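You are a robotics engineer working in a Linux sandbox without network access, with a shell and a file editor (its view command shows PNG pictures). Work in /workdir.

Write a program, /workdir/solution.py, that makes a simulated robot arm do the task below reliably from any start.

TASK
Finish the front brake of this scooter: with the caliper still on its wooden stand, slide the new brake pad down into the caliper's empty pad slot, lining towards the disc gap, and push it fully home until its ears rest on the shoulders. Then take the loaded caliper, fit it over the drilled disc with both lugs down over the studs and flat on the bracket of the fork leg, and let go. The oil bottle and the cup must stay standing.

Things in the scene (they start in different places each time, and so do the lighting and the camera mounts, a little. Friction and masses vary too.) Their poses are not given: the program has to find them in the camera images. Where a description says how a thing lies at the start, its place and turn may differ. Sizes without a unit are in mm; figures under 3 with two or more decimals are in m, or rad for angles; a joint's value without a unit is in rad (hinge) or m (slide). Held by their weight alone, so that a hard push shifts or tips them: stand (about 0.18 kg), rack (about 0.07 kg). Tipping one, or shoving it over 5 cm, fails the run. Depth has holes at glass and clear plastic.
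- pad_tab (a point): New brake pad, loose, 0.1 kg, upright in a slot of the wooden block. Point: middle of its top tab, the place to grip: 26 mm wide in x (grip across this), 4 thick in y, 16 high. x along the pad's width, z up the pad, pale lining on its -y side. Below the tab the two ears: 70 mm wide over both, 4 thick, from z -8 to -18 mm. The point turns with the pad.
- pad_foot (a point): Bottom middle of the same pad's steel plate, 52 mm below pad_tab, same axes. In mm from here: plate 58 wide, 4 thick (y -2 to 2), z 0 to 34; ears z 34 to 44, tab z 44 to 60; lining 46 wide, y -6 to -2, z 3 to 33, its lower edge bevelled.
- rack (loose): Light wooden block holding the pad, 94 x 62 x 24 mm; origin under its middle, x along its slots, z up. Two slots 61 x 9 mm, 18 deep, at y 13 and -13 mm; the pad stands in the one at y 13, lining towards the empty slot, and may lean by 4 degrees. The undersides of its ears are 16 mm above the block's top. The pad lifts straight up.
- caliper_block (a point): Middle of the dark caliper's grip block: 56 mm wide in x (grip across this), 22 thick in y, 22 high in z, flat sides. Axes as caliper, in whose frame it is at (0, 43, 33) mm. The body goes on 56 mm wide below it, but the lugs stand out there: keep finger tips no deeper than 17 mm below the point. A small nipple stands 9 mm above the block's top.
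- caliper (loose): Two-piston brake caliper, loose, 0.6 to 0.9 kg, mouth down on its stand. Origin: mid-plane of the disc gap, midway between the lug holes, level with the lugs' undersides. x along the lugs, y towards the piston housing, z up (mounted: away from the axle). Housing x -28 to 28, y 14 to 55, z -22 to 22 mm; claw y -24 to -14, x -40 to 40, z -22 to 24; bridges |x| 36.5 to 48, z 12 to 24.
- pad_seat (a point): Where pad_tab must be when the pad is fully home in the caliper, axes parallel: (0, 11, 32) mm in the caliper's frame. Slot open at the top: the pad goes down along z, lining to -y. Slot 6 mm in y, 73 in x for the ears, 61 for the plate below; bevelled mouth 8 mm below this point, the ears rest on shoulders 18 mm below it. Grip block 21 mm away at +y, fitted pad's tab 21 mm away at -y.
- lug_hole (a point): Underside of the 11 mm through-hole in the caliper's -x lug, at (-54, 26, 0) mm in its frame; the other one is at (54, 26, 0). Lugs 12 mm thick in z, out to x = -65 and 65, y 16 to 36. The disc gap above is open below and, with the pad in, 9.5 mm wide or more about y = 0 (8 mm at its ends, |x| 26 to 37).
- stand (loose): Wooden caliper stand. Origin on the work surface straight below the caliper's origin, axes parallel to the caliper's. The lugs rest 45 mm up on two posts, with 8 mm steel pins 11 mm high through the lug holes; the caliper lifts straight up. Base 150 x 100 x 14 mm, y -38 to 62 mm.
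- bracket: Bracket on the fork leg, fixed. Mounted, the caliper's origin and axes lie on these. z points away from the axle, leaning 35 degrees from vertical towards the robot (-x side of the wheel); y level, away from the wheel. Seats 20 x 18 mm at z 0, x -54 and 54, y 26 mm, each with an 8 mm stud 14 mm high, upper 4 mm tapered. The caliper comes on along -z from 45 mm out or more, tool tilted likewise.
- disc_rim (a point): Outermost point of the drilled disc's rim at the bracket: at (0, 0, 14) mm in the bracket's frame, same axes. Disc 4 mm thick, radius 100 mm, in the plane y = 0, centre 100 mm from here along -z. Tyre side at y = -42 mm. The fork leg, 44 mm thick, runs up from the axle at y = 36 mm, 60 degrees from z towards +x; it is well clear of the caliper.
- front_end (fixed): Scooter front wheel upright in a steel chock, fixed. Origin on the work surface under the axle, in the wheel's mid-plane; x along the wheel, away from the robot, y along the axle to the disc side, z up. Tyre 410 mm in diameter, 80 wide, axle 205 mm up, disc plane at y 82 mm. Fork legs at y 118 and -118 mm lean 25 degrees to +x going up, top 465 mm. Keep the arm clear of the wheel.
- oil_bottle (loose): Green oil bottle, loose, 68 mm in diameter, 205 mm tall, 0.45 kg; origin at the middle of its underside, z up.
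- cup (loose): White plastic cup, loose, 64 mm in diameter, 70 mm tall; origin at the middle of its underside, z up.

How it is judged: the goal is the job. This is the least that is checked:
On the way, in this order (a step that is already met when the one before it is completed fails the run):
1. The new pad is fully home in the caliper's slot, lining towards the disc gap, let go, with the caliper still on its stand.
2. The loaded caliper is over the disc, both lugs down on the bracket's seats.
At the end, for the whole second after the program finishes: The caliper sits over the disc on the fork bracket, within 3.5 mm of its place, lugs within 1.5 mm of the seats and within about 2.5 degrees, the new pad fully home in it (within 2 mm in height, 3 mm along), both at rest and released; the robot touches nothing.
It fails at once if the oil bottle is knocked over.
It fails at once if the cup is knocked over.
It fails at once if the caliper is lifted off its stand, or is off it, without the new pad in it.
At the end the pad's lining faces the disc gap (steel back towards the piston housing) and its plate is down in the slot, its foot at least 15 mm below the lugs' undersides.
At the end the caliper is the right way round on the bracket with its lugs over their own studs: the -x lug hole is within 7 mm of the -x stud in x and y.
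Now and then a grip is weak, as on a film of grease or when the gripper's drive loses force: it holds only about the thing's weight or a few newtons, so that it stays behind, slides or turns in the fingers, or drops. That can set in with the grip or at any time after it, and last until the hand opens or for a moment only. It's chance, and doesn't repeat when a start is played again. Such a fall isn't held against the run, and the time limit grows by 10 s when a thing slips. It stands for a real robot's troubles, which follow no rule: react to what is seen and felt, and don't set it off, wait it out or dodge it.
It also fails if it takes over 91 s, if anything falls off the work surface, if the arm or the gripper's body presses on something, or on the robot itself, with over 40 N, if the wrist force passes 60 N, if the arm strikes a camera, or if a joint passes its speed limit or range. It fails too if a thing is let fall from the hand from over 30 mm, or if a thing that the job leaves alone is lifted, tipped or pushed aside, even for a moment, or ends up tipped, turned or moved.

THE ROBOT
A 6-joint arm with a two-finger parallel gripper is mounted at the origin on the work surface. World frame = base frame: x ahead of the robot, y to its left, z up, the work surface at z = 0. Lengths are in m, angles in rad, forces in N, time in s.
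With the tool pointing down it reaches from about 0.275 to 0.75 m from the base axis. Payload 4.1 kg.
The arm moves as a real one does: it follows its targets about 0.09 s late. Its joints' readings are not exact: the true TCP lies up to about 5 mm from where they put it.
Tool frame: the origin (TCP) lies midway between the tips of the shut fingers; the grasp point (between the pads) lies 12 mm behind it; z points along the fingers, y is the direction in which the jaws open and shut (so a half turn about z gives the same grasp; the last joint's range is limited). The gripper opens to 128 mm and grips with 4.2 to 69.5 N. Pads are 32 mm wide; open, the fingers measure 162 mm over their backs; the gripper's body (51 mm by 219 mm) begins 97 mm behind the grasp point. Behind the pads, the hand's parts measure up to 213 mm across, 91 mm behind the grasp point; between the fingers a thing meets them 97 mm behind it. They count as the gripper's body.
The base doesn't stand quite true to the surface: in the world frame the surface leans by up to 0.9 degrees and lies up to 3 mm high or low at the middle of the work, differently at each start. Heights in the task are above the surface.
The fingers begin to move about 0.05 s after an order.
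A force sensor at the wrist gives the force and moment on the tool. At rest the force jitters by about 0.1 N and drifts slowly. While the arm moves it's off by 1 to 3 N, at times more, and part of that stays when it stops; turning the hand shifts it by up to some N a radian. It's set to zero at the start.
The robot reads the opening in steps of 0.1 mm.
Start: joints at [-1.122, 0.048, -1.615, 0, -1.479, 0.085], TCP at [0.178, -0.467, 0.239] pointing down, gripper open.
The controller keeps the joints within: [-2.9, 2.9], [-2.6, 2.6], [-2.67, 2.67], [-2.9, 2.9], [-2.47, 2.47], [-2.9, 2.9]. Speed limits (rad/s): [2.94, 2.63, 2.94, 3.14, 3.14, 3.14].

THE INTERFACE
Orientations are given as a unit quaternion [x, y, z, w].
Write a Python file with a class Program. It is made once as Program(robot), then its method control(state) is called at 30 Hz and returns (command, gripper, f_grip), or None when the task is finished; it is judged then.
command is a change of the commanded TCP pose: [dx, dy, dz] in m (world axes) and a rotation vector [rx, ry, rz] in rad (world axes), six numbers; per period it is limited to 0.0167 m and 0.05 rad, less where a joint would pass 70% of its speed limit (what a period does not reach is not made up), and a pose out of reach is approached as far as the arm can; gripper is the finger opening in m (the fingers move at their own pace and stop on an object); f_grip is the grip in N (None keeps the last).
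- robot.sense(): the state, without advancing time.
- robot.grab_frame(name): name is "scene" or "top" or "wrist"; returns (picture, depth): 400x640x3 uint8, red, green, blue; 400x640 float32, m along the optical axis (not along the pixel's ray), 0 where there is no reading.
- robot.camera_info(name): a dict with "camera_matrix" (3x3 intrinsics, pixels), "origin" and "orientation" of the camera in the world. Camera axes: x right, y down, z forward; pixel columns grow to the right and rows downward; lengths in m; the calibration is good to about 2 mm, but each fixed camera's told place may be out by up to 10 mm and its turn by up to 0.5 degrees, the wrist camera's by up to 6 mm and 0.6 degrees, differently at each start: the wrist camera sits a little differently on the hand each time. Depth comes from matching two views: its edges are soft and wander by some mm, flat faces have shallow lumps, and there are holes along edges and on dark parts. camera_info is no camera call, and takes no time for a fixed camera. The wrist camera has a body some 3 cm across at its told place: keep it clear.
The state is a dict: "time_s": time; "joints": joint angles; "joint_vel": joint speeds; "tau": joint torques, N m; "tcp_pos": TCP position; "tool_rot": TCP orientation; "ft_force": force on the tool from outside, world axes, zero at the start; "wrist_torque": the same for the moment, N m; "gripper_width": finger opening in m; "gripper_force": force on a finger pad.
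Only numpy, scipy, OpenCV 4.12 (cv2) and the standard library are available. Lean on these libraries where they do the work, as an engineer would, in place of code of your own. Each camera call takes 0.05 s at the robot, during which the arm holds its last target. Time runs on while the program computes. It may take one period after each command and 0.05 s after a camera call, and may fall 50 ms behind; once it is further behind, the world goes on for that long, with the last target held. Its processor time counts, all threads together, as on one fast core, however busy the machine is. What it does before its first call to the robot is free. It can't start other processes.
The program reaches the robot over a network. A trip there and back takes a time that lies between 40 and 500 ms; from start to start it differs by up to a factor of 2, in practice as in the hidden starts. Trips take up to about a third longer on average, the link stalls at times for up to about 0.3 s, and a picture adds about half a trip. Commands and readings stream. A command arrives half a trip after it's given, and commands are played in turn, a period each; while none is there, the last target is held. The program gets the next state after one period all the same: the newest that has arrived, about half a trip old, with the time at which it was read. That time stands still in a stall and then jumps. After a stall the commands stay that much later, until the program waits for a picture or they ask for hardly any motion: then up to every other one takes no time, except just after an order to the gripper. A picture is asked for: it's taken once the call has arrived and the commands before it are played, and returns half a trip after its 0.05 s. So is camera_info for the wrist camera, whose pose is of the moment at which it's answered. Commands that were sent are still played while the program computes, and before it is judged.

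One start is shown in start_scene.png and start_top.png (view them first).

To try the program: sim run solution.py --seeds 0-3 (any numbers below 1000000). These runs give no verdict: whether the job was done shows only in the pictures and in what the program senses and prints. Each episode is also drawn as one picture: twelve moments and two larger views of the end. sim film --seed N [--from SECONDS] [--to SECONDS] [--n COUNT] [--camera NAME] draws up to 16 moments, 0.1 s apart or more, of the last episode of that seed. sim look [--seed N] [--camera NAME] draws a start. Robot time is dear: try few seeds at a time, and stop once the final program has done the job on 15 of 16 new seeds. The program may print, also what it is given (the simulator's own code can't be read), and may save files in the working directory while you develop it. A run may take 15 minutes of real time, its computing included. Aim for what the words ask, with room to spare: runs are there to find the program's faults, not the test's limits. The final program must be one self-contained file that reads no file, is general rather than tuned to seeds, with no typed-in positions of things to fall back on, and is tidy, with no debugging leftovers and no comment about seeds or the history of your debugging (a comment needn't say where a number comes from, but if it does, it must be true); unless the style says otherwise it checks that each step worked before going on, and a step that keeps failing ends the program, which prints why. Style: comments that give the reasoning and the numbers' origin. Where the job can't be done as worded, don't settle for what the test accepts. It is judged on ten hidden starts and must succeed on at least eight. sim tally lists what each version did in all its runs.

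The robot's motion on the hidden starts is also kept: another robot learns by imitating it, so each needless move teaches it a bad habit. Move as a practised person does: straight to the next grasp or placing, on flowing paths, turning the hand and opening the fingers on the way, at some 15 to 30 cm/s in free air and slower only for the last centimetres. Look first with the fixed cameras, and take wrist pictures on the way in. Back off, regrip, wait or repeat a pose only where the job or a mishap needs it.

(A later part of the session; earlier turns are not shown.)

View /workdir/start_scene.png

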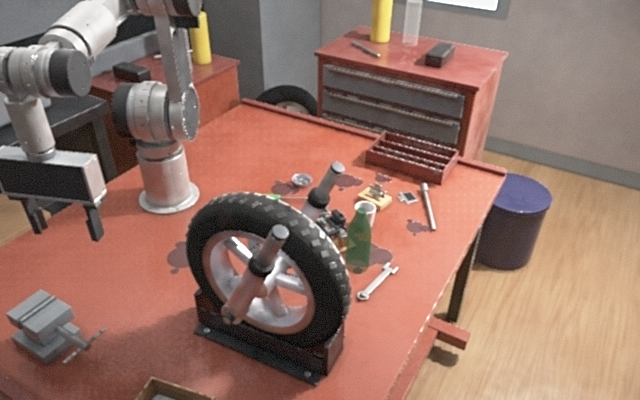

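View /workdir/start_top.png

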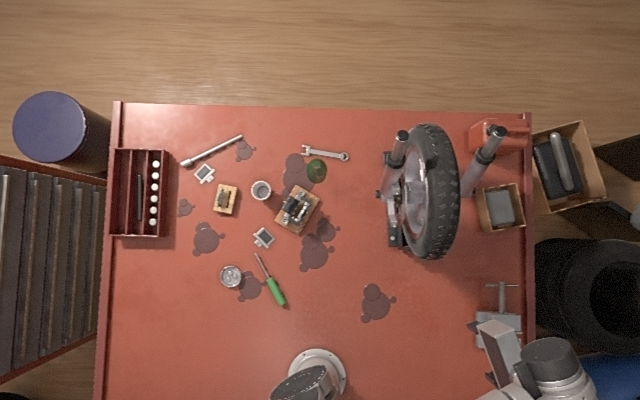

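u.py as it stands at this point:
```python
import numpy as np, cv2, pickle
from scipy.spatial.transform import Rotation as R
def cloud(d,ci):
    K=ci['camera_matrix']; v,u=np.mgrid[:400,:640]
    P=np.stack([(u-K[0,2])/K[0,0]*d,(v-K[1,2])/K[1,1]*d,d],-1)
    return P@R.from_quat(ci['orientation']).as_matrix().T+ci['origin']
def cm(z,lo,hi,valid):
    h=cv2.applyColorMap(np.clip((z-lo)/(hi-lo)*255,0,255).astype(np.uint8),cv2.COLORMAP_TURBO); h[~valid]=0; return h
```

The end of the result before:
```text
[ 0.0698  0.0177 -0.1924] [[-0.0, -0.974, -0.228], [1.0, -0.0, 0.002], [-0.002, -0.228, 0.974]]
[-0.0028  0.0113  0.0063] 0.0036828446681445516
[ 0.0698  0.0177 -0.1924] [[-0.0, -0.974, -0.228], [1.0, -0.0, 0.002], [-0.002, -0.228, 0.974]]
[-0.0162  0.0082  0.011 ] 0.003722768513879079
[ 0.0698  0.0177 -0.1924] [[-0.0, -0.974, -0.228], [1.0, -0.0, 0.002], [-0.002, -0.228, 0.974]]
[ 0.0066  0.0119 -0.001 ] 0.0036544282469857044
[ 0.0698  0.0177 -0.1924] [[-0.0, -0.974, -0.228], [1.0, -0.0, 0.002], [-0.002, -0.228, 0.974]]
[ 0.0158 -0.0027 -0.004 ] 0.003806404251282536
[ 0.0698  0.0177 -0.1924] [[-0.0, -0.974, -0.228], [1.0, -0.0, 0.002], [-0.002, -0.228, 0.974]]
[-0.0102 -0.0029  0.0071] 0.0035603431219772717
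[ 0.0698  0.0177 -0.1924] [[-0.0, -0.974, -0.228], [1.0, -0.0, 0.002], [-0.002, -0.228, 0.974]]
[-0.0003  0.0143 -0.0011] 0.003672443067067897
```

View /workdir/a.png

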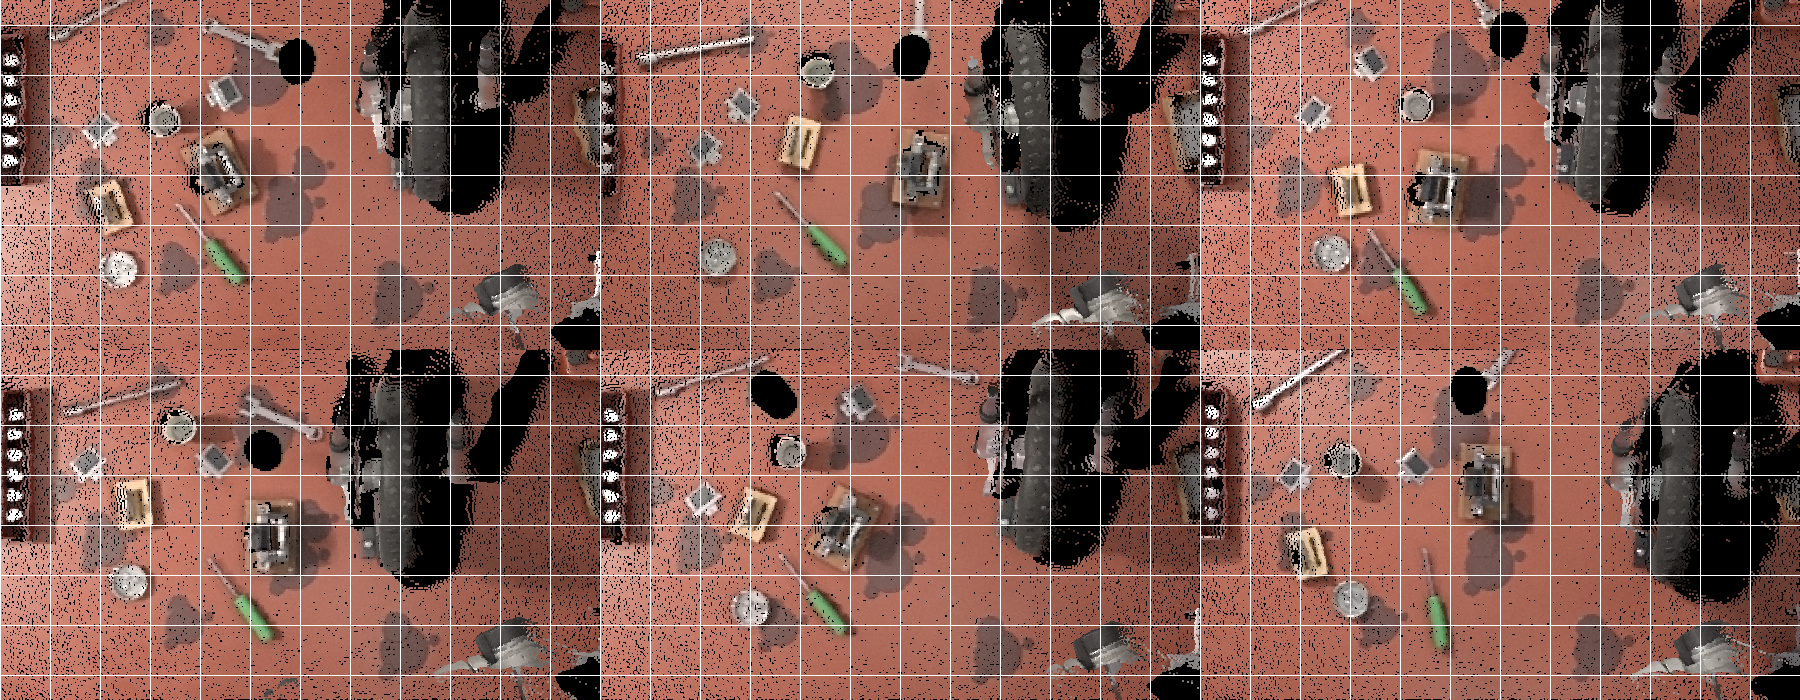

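```bash
cd /workdir; cat > probe2.py <<'E'
import numpy as np, pickle
from scipy.spatial.transform import Rotation as R
def down(yaw,tilt=0): return R.from_euler('y',-tilt,degrees=True)*R.from_euler('z',yaw,degrees=True)*R.from_euler('x',np.pi)
class Program:
    def __init__(s, r):
        s.r=r; s.g=s.run(); s.w=.128; s.log=[]; s.pics={}
    def control(s, st):
        s.st=st
        try: return next(s.g)
        except StopIteration: return None
    def go(s,p,q,T):
        p=np.array(p); dp=p-s.p; dr=(q*s.q.inv()).as_rotvec(); n=int(T*30); u=np.linspace(0,1,n+1); u=u**3*(10-15*u+6*u*u)
        for k in np.diff(u):
            s.p=s.p+dp*k; s.log.append((s.st,s.p))
            yield np.r_[dp*k,dr*k],s.w,20
        s.q=q
    def pic(s,n,wait=10):
        for i in range(wait):
            s.log.append((s.st,s.p)); yield np.zeros(6),s.w,20
        f=s.r.grab_frame('wrist'); a=s.r.sense(); ci=s.r.camera_info('wrist'); b=s.r.sense()
        s.pics[n]=(*f,ci,b); print(n,a['time_s'],b['time_s'],((a['tcp_pos']-s.p)*1e3).round(2),((b['tcp_pos']-s.p)*1e3).round(2),np.degrees((R.from_quat(b['tool_rot'])*s.q.inv()).as_rotvec()).round(2),b['joints'].round(2),b['ft_force'].round(1),b['gripper_width'])
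    def run(s):
        s.p=s.st['tcp_pos']; s.q=R.from_quat(s.st['tool_rot'])
        yield from s.go([.28,-.15,.3],down(-80),2)
        s.w=.05
        yield from s.go([.44,.36,.15],down(-70),3); yield from s.pic('rackA1',0)
        yield from s.go([.435,.385,.09],down(-70),1); yield from s.pic('rackA2')
        yield from s.go([.44,.36,.2],down(-70),1)
        s.w=.08
        yield from s.go([.51,.15,.19],down(-62),2); yield from s.pic('calA1')
        yield from s.go([.50,.17,.125],down(-62),1); yield from s.pic('calA2')
        yield from s.go([.42,.0,.36],down(-90,20),2)
        yield from s.go([.50,-.135,.385],down(-92,35),2); yield from s.pic('brA1')
        yield from s.go([.53,-.135,.345],down(-92,35),1); yield from s.pic('brA2')
        yield from s.go([.42,.05,.36],down(-90,0),2)
        yield from s.go([.40,.15,.25],down(0,0),2)
        yield from s.go([.47,.15,.14],down(28,-15),2); yield from s.pic('calC')
        yield from s.go([.50,.17,.125],down(118),2); yield from s.pic('calB2')
        yield from s.go([.50,.17,.125],R.from_rotvec(-.5*np.array([.88,.47,0]))*down(118),2); yield from s.pic('calB3')
        yield from s.go([.50,.17,.2],down(118),1.5); s.w=.026
        yield from s.go([.44,.38,.17],down(110),2)
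        yield from s.go([.435,.385,.10],down(110),1); yield from s.pic('rackB2')
        s.w=.056
        yield from s.go([.42,.0,.36],down(90,20),3)
        yield from s.go([.50,-.135,.385],down(88,35),2); yield from s.pic('brB1')
        yield from s.go([.53,-.135,.345],down(88,35),1); yield from s.pic('brB2')
        pickle.dump((s.pics,s.log),open('d/survey.pkl','wb'))
E
time sim run probe2.py --seeds 0; ls pics
cat > t2.py <<'E'
from u import *
import sys
pics,log=pickle.load(open('d/survey.pkl','rb'))
for fn,ns in (('a',['rackA1','rackA2','rackB2','calA1','calA2','calB2']),('b',['calC','calB3','brA1','brA2','brB1','brB2'])):
    I=[pics[n][0][...,::-1] for n in ns]; D=[cm(pics[n][1],.15,.4,pics[n][1]>0) for n in ns]
    cv2.imwrite(fn+'.png',np.vstack([np.hstack([x[:300] for x in L]) for L in (I[:3],D[:3],I[3:],D[3:])]))
E
python3 t2.py
```

View /workdir/a.png

View /workdir/b.png

```text
seed 0: ran (50.68 s)
  peaks (forces smoothed over 0.04 s; joint_speed as a share of its limit): {'wrist_N': 1.7, 'joint_speed': 0.43}
  printed:
    rackA1 5.4 5.7167 [ 0.14 -0.89  1.28] [ 0.23 -0.58  0.78] [-0.08 -0.04 -0.01] [ 0.76  0.28 -1.54 -0.   -1.32  1.98] [-0.  -0.1 -0.1] 0.050022
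    rackA2 7.6 7.9 [ 0.31 -0.33  1.12] [ 0.32 -0.33  1.12] [-0.06 -0.06  0.01] [ 0.8   0.36 -1.57 -0.   -1.21  2.02] [-0.   0.1 -0.1] 0.050022
    calA1 11.7167 12.0167 [ 0.08 -0.24  0.66] [ 0.19 -0.48  0.7 ] [-0.08 -0.04  0.01] [ 0.37  0.15 -1.6  -0.   -1.39  1.45] [-0.1  0.2 -0.2] 0.08001
    calA2 13.9167 14.2083 [ 0.19 -0.46  0.65] [ 0.22 -0.46  0.7 ] [-0.07 -0.04  0.  ] [ 0.41  0.19 -1.7  -0.   -1.25  1.49] [-0.3  0.2  0.3] 0.08001
    brA1 19.0583 19.375 [ 0.23 -0.3   0.85] [ 0.19 -0.49  0.79] [-0.08 -0.01 -0.05] [-0.32 -0.51 -1.89  0.2  -1.17  1.26] [0.1 0.1 0.2] 0.08001
    brA2 21.2083 21.5333 [ 0.21 -0.48  1.07] [ 0.21 -0.48  1.08] [-0.08 -0.03 -0.05] [-0.3  -0.44 -1.93  0.19 -1.06  1.27] [0.1 0.2 0.4] 0.08001
    calC 28.3417 28.825 [ 0.19 -0.43  1.29] [ 0.19 -0.52  0.7 ] [ 0.04 -0.07 -0.01] [ 0.33  0.35 -1.49  0.08 -1.55 -0.17] [-1.2 -0.6  0.3] 0.08001
    calB2 31.7333 32.1417 [ 0.21 -0.49  0.66] [ 0.21 -0.5   0.72] [0.07 0.04 0.  ] [ 0.41  0.19 -1.7   0.   -1.25 -1.65] [-0.2 -1.7  0.2] 0.08001
    calB3 35.0 35.325 [ 0.31 -0.54  0.9 ] [ 0.22 -0.48  0.79] [ 0.08  0.03 -0.  ] [ 0.75  0.24 -1.8  -0.5  -1.28 -1.11] [-0.2 -1.6  0.6] 0.08001
    rackB2 40.6333 40.9417 [ 0.24 -0.35  0.95] [ 0.24 -0.36  0.94] [ 0.1   0.02 -0.  ] [ 0.8   0.35 -1.56  0.   -1.23 -1.12] [-0.4 -1.4  0.3] 0.025956
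    brB1 46.7917 47.0833 [ 0.26 -0.24  0.68] [ 0.22 -0.43  0.68] [0.07 0.   0.06] [-0.33 -0.5  -1.89  0.2  -1.18 -1.89] [-0.7 -1.3 -0.2] 0.05607
    brB2 48.9333 49.2417 [ 0.22 -0.48  1.11] [ 0.22 -0.48  1.1 ] [ 0.06 -0.04  0.05] [-0.3  -0.44 -1.93  0.2  -1.06 -1.88] [-0.3 -1.3  0. ] 0.05607
seed 0 drawn, picture: /workdir/pics/film_7_0.png
1 run
film_7_0.png

real	0m45.153s
user	0m0.028s
sys	0m0.005s
```

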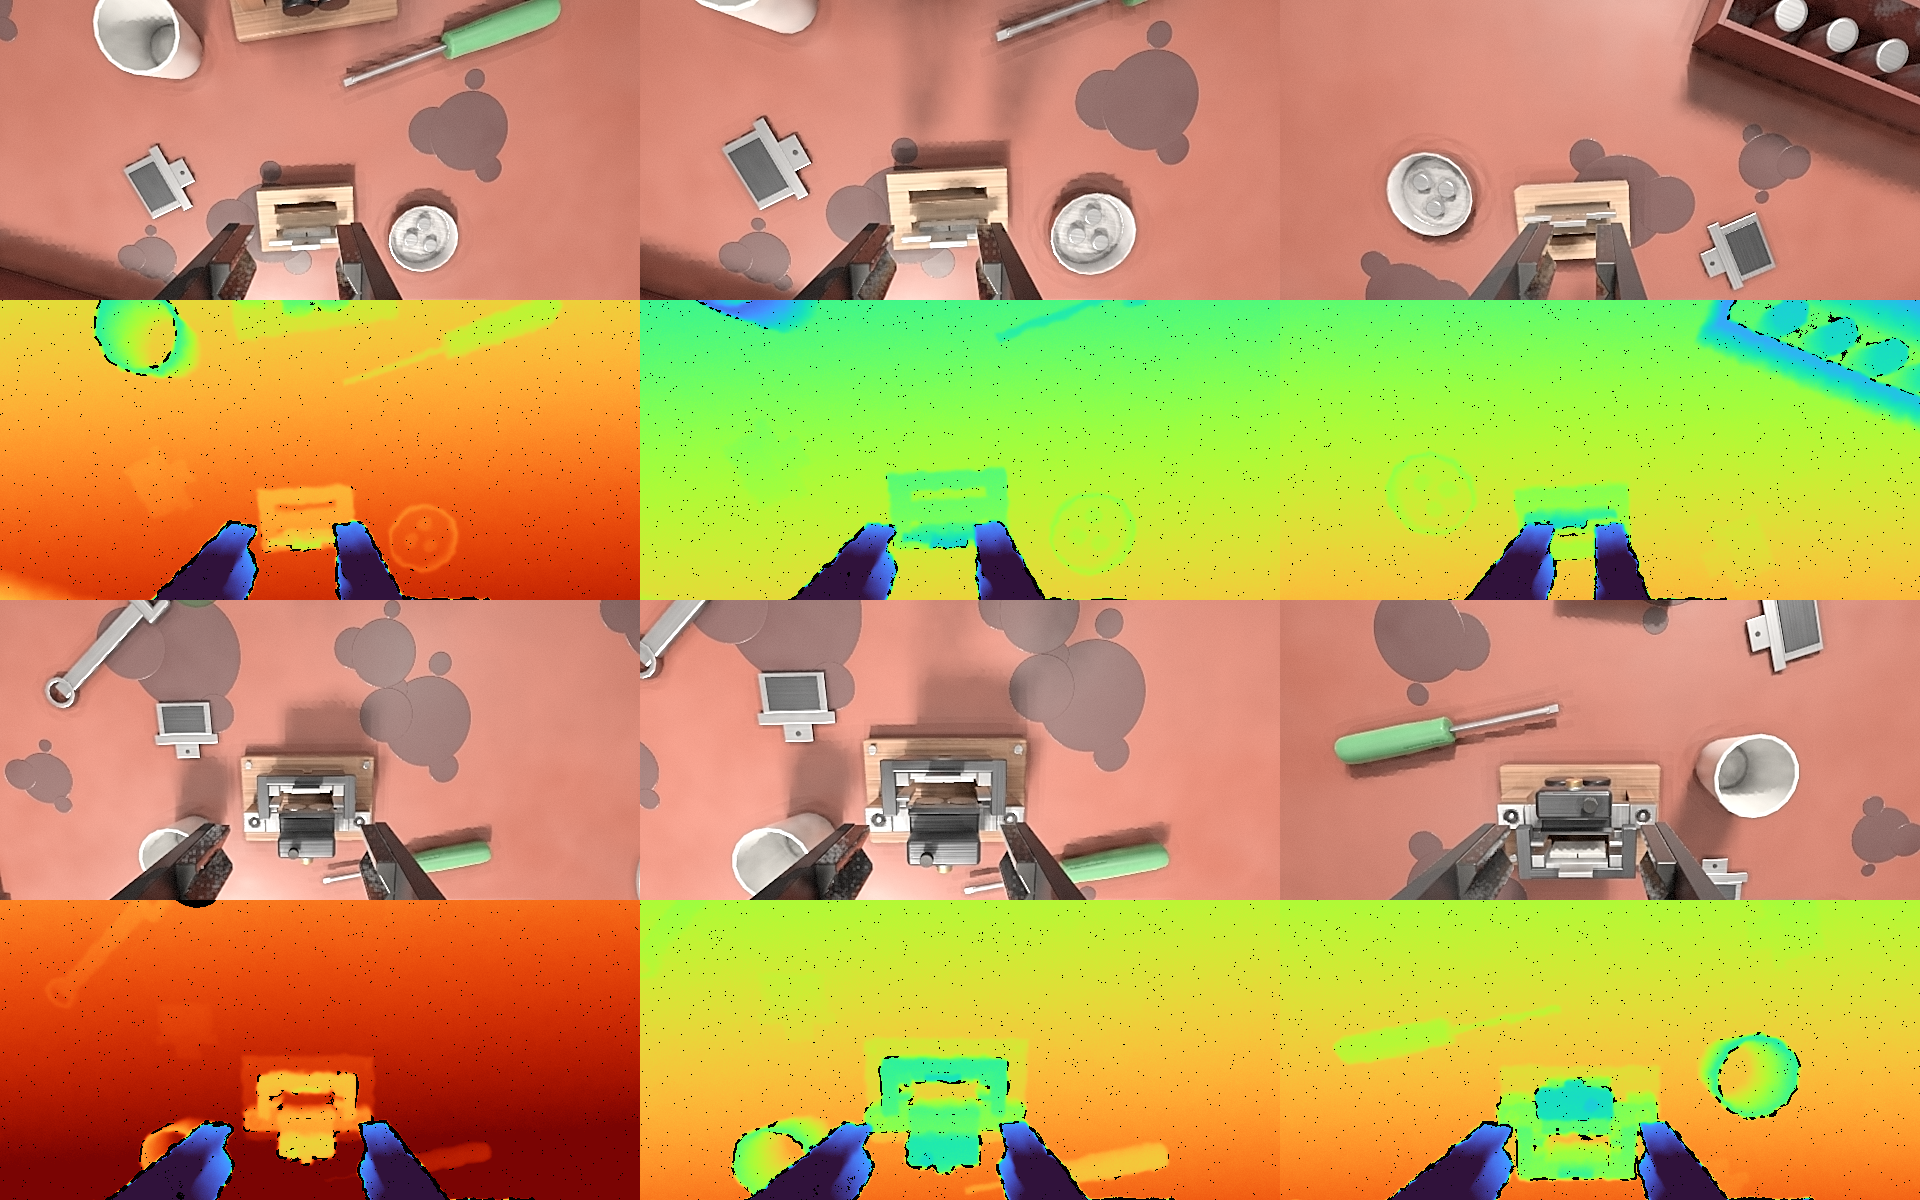

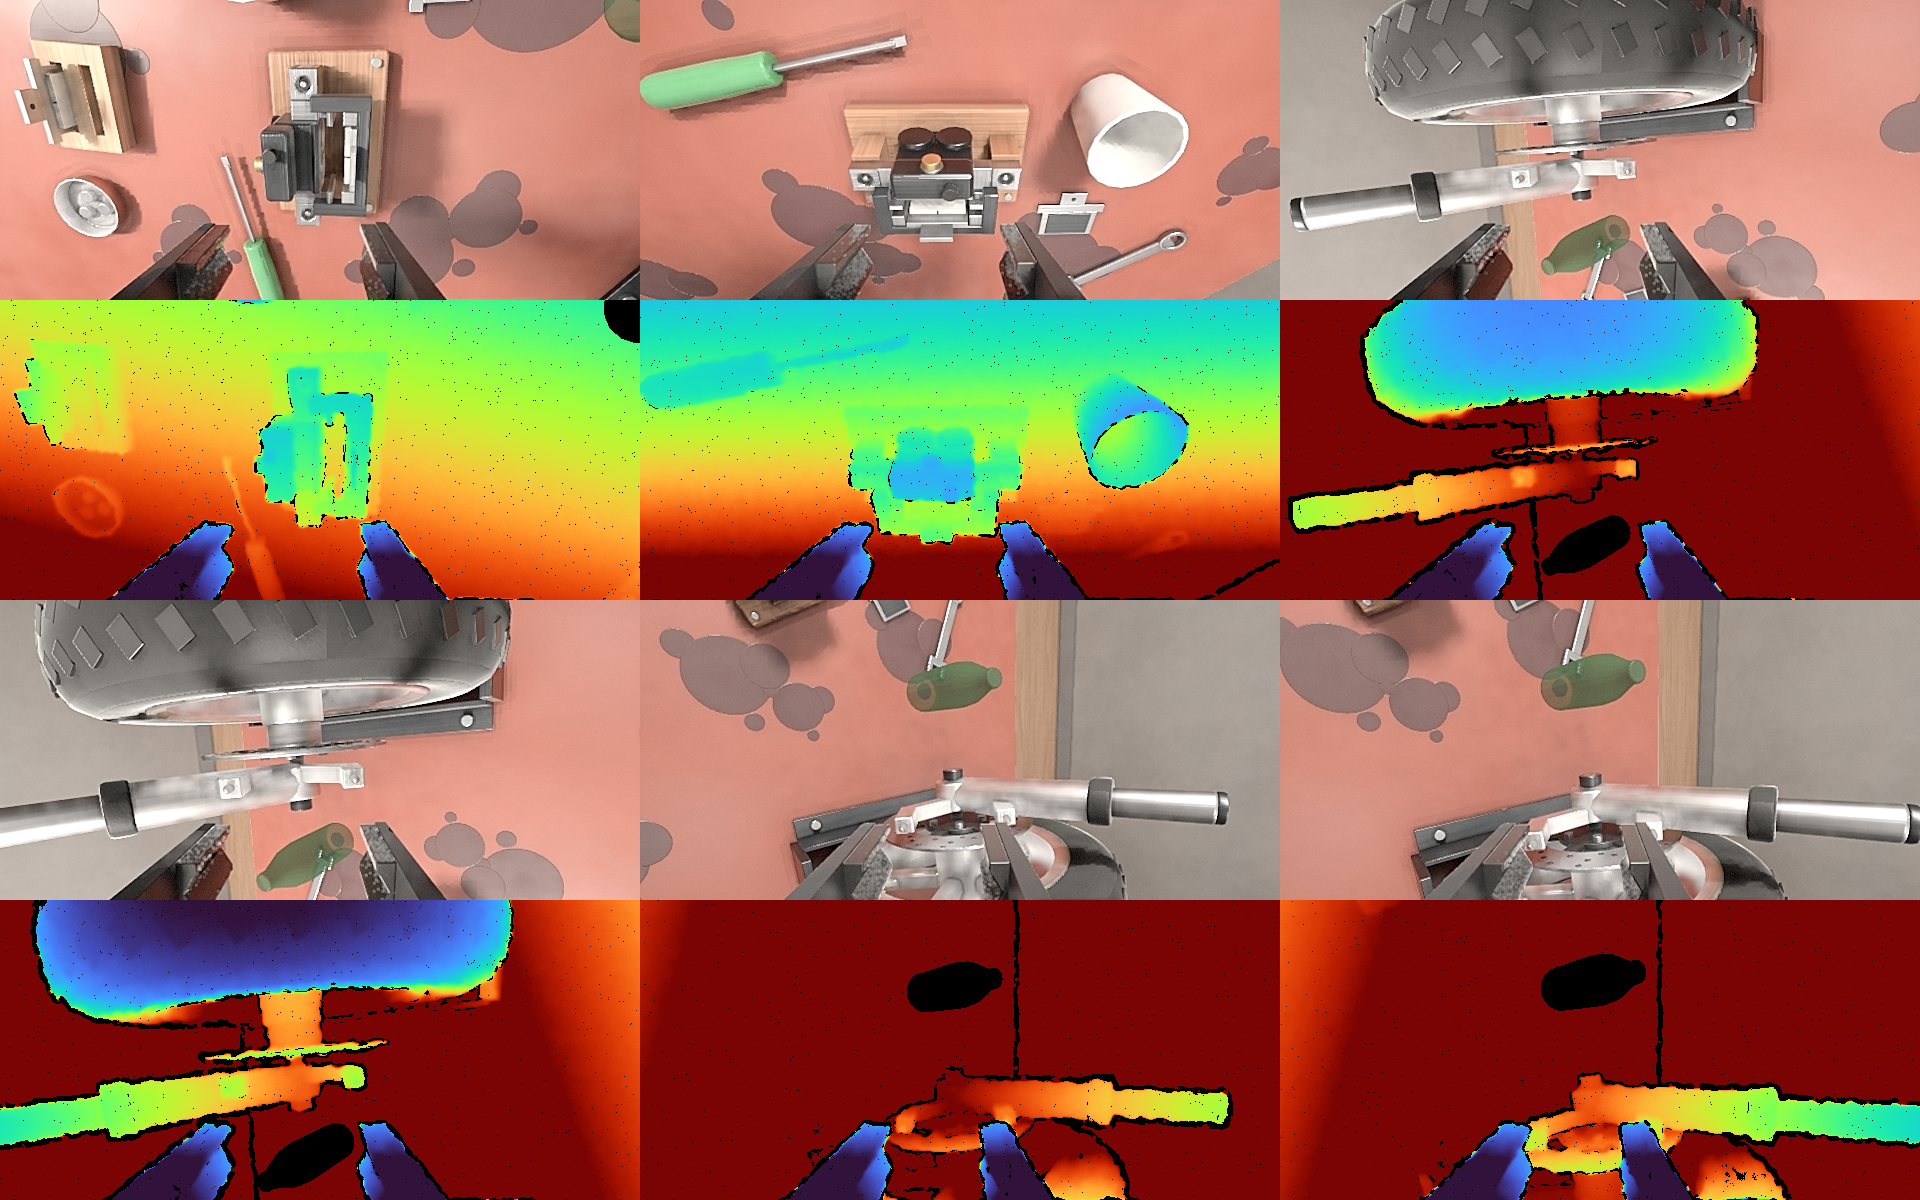

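```bash
cd /workdir; cat > t3.py <<'E'
from u import *
pics,log=pickle.load(open('d/survey.pkl','rb'))
def z(n,x,y): return cv2.resize(pics[n][0][y:y+160,x:x+200,::-1],None,fx=4.5,fy=4.5,interpolation=cv2.INTER_CUBIC)
cv2.imwrite('a.png',np.vstack([np.hstack([z('calA2',205,125),z('calB2',200,145)]),np.hstack([z('calC',220,65),z('calB3',200,90)])]))
cv2.imwrite('b.png',np.vstack([np.hstack([z('rackA2',205,150),z('rackB2',195,160)]),np.hstack([z('brA2',190,110),z('brB1',220,140)])]))
cv2.imwrite('c.png',np.vstack([cv2.resize(pics[n][0][200:330,100:480,::-1],None,fx=4.5,fy=4.5,interpolation=cv2.INTER_CUBIC) for n in ('calC','brA1')]))
E
python3 t3.py
```

View /workdir/a.png

View /workdir/b.png

View /workdir/c.png

View /workdir/pics/film_7_0.png

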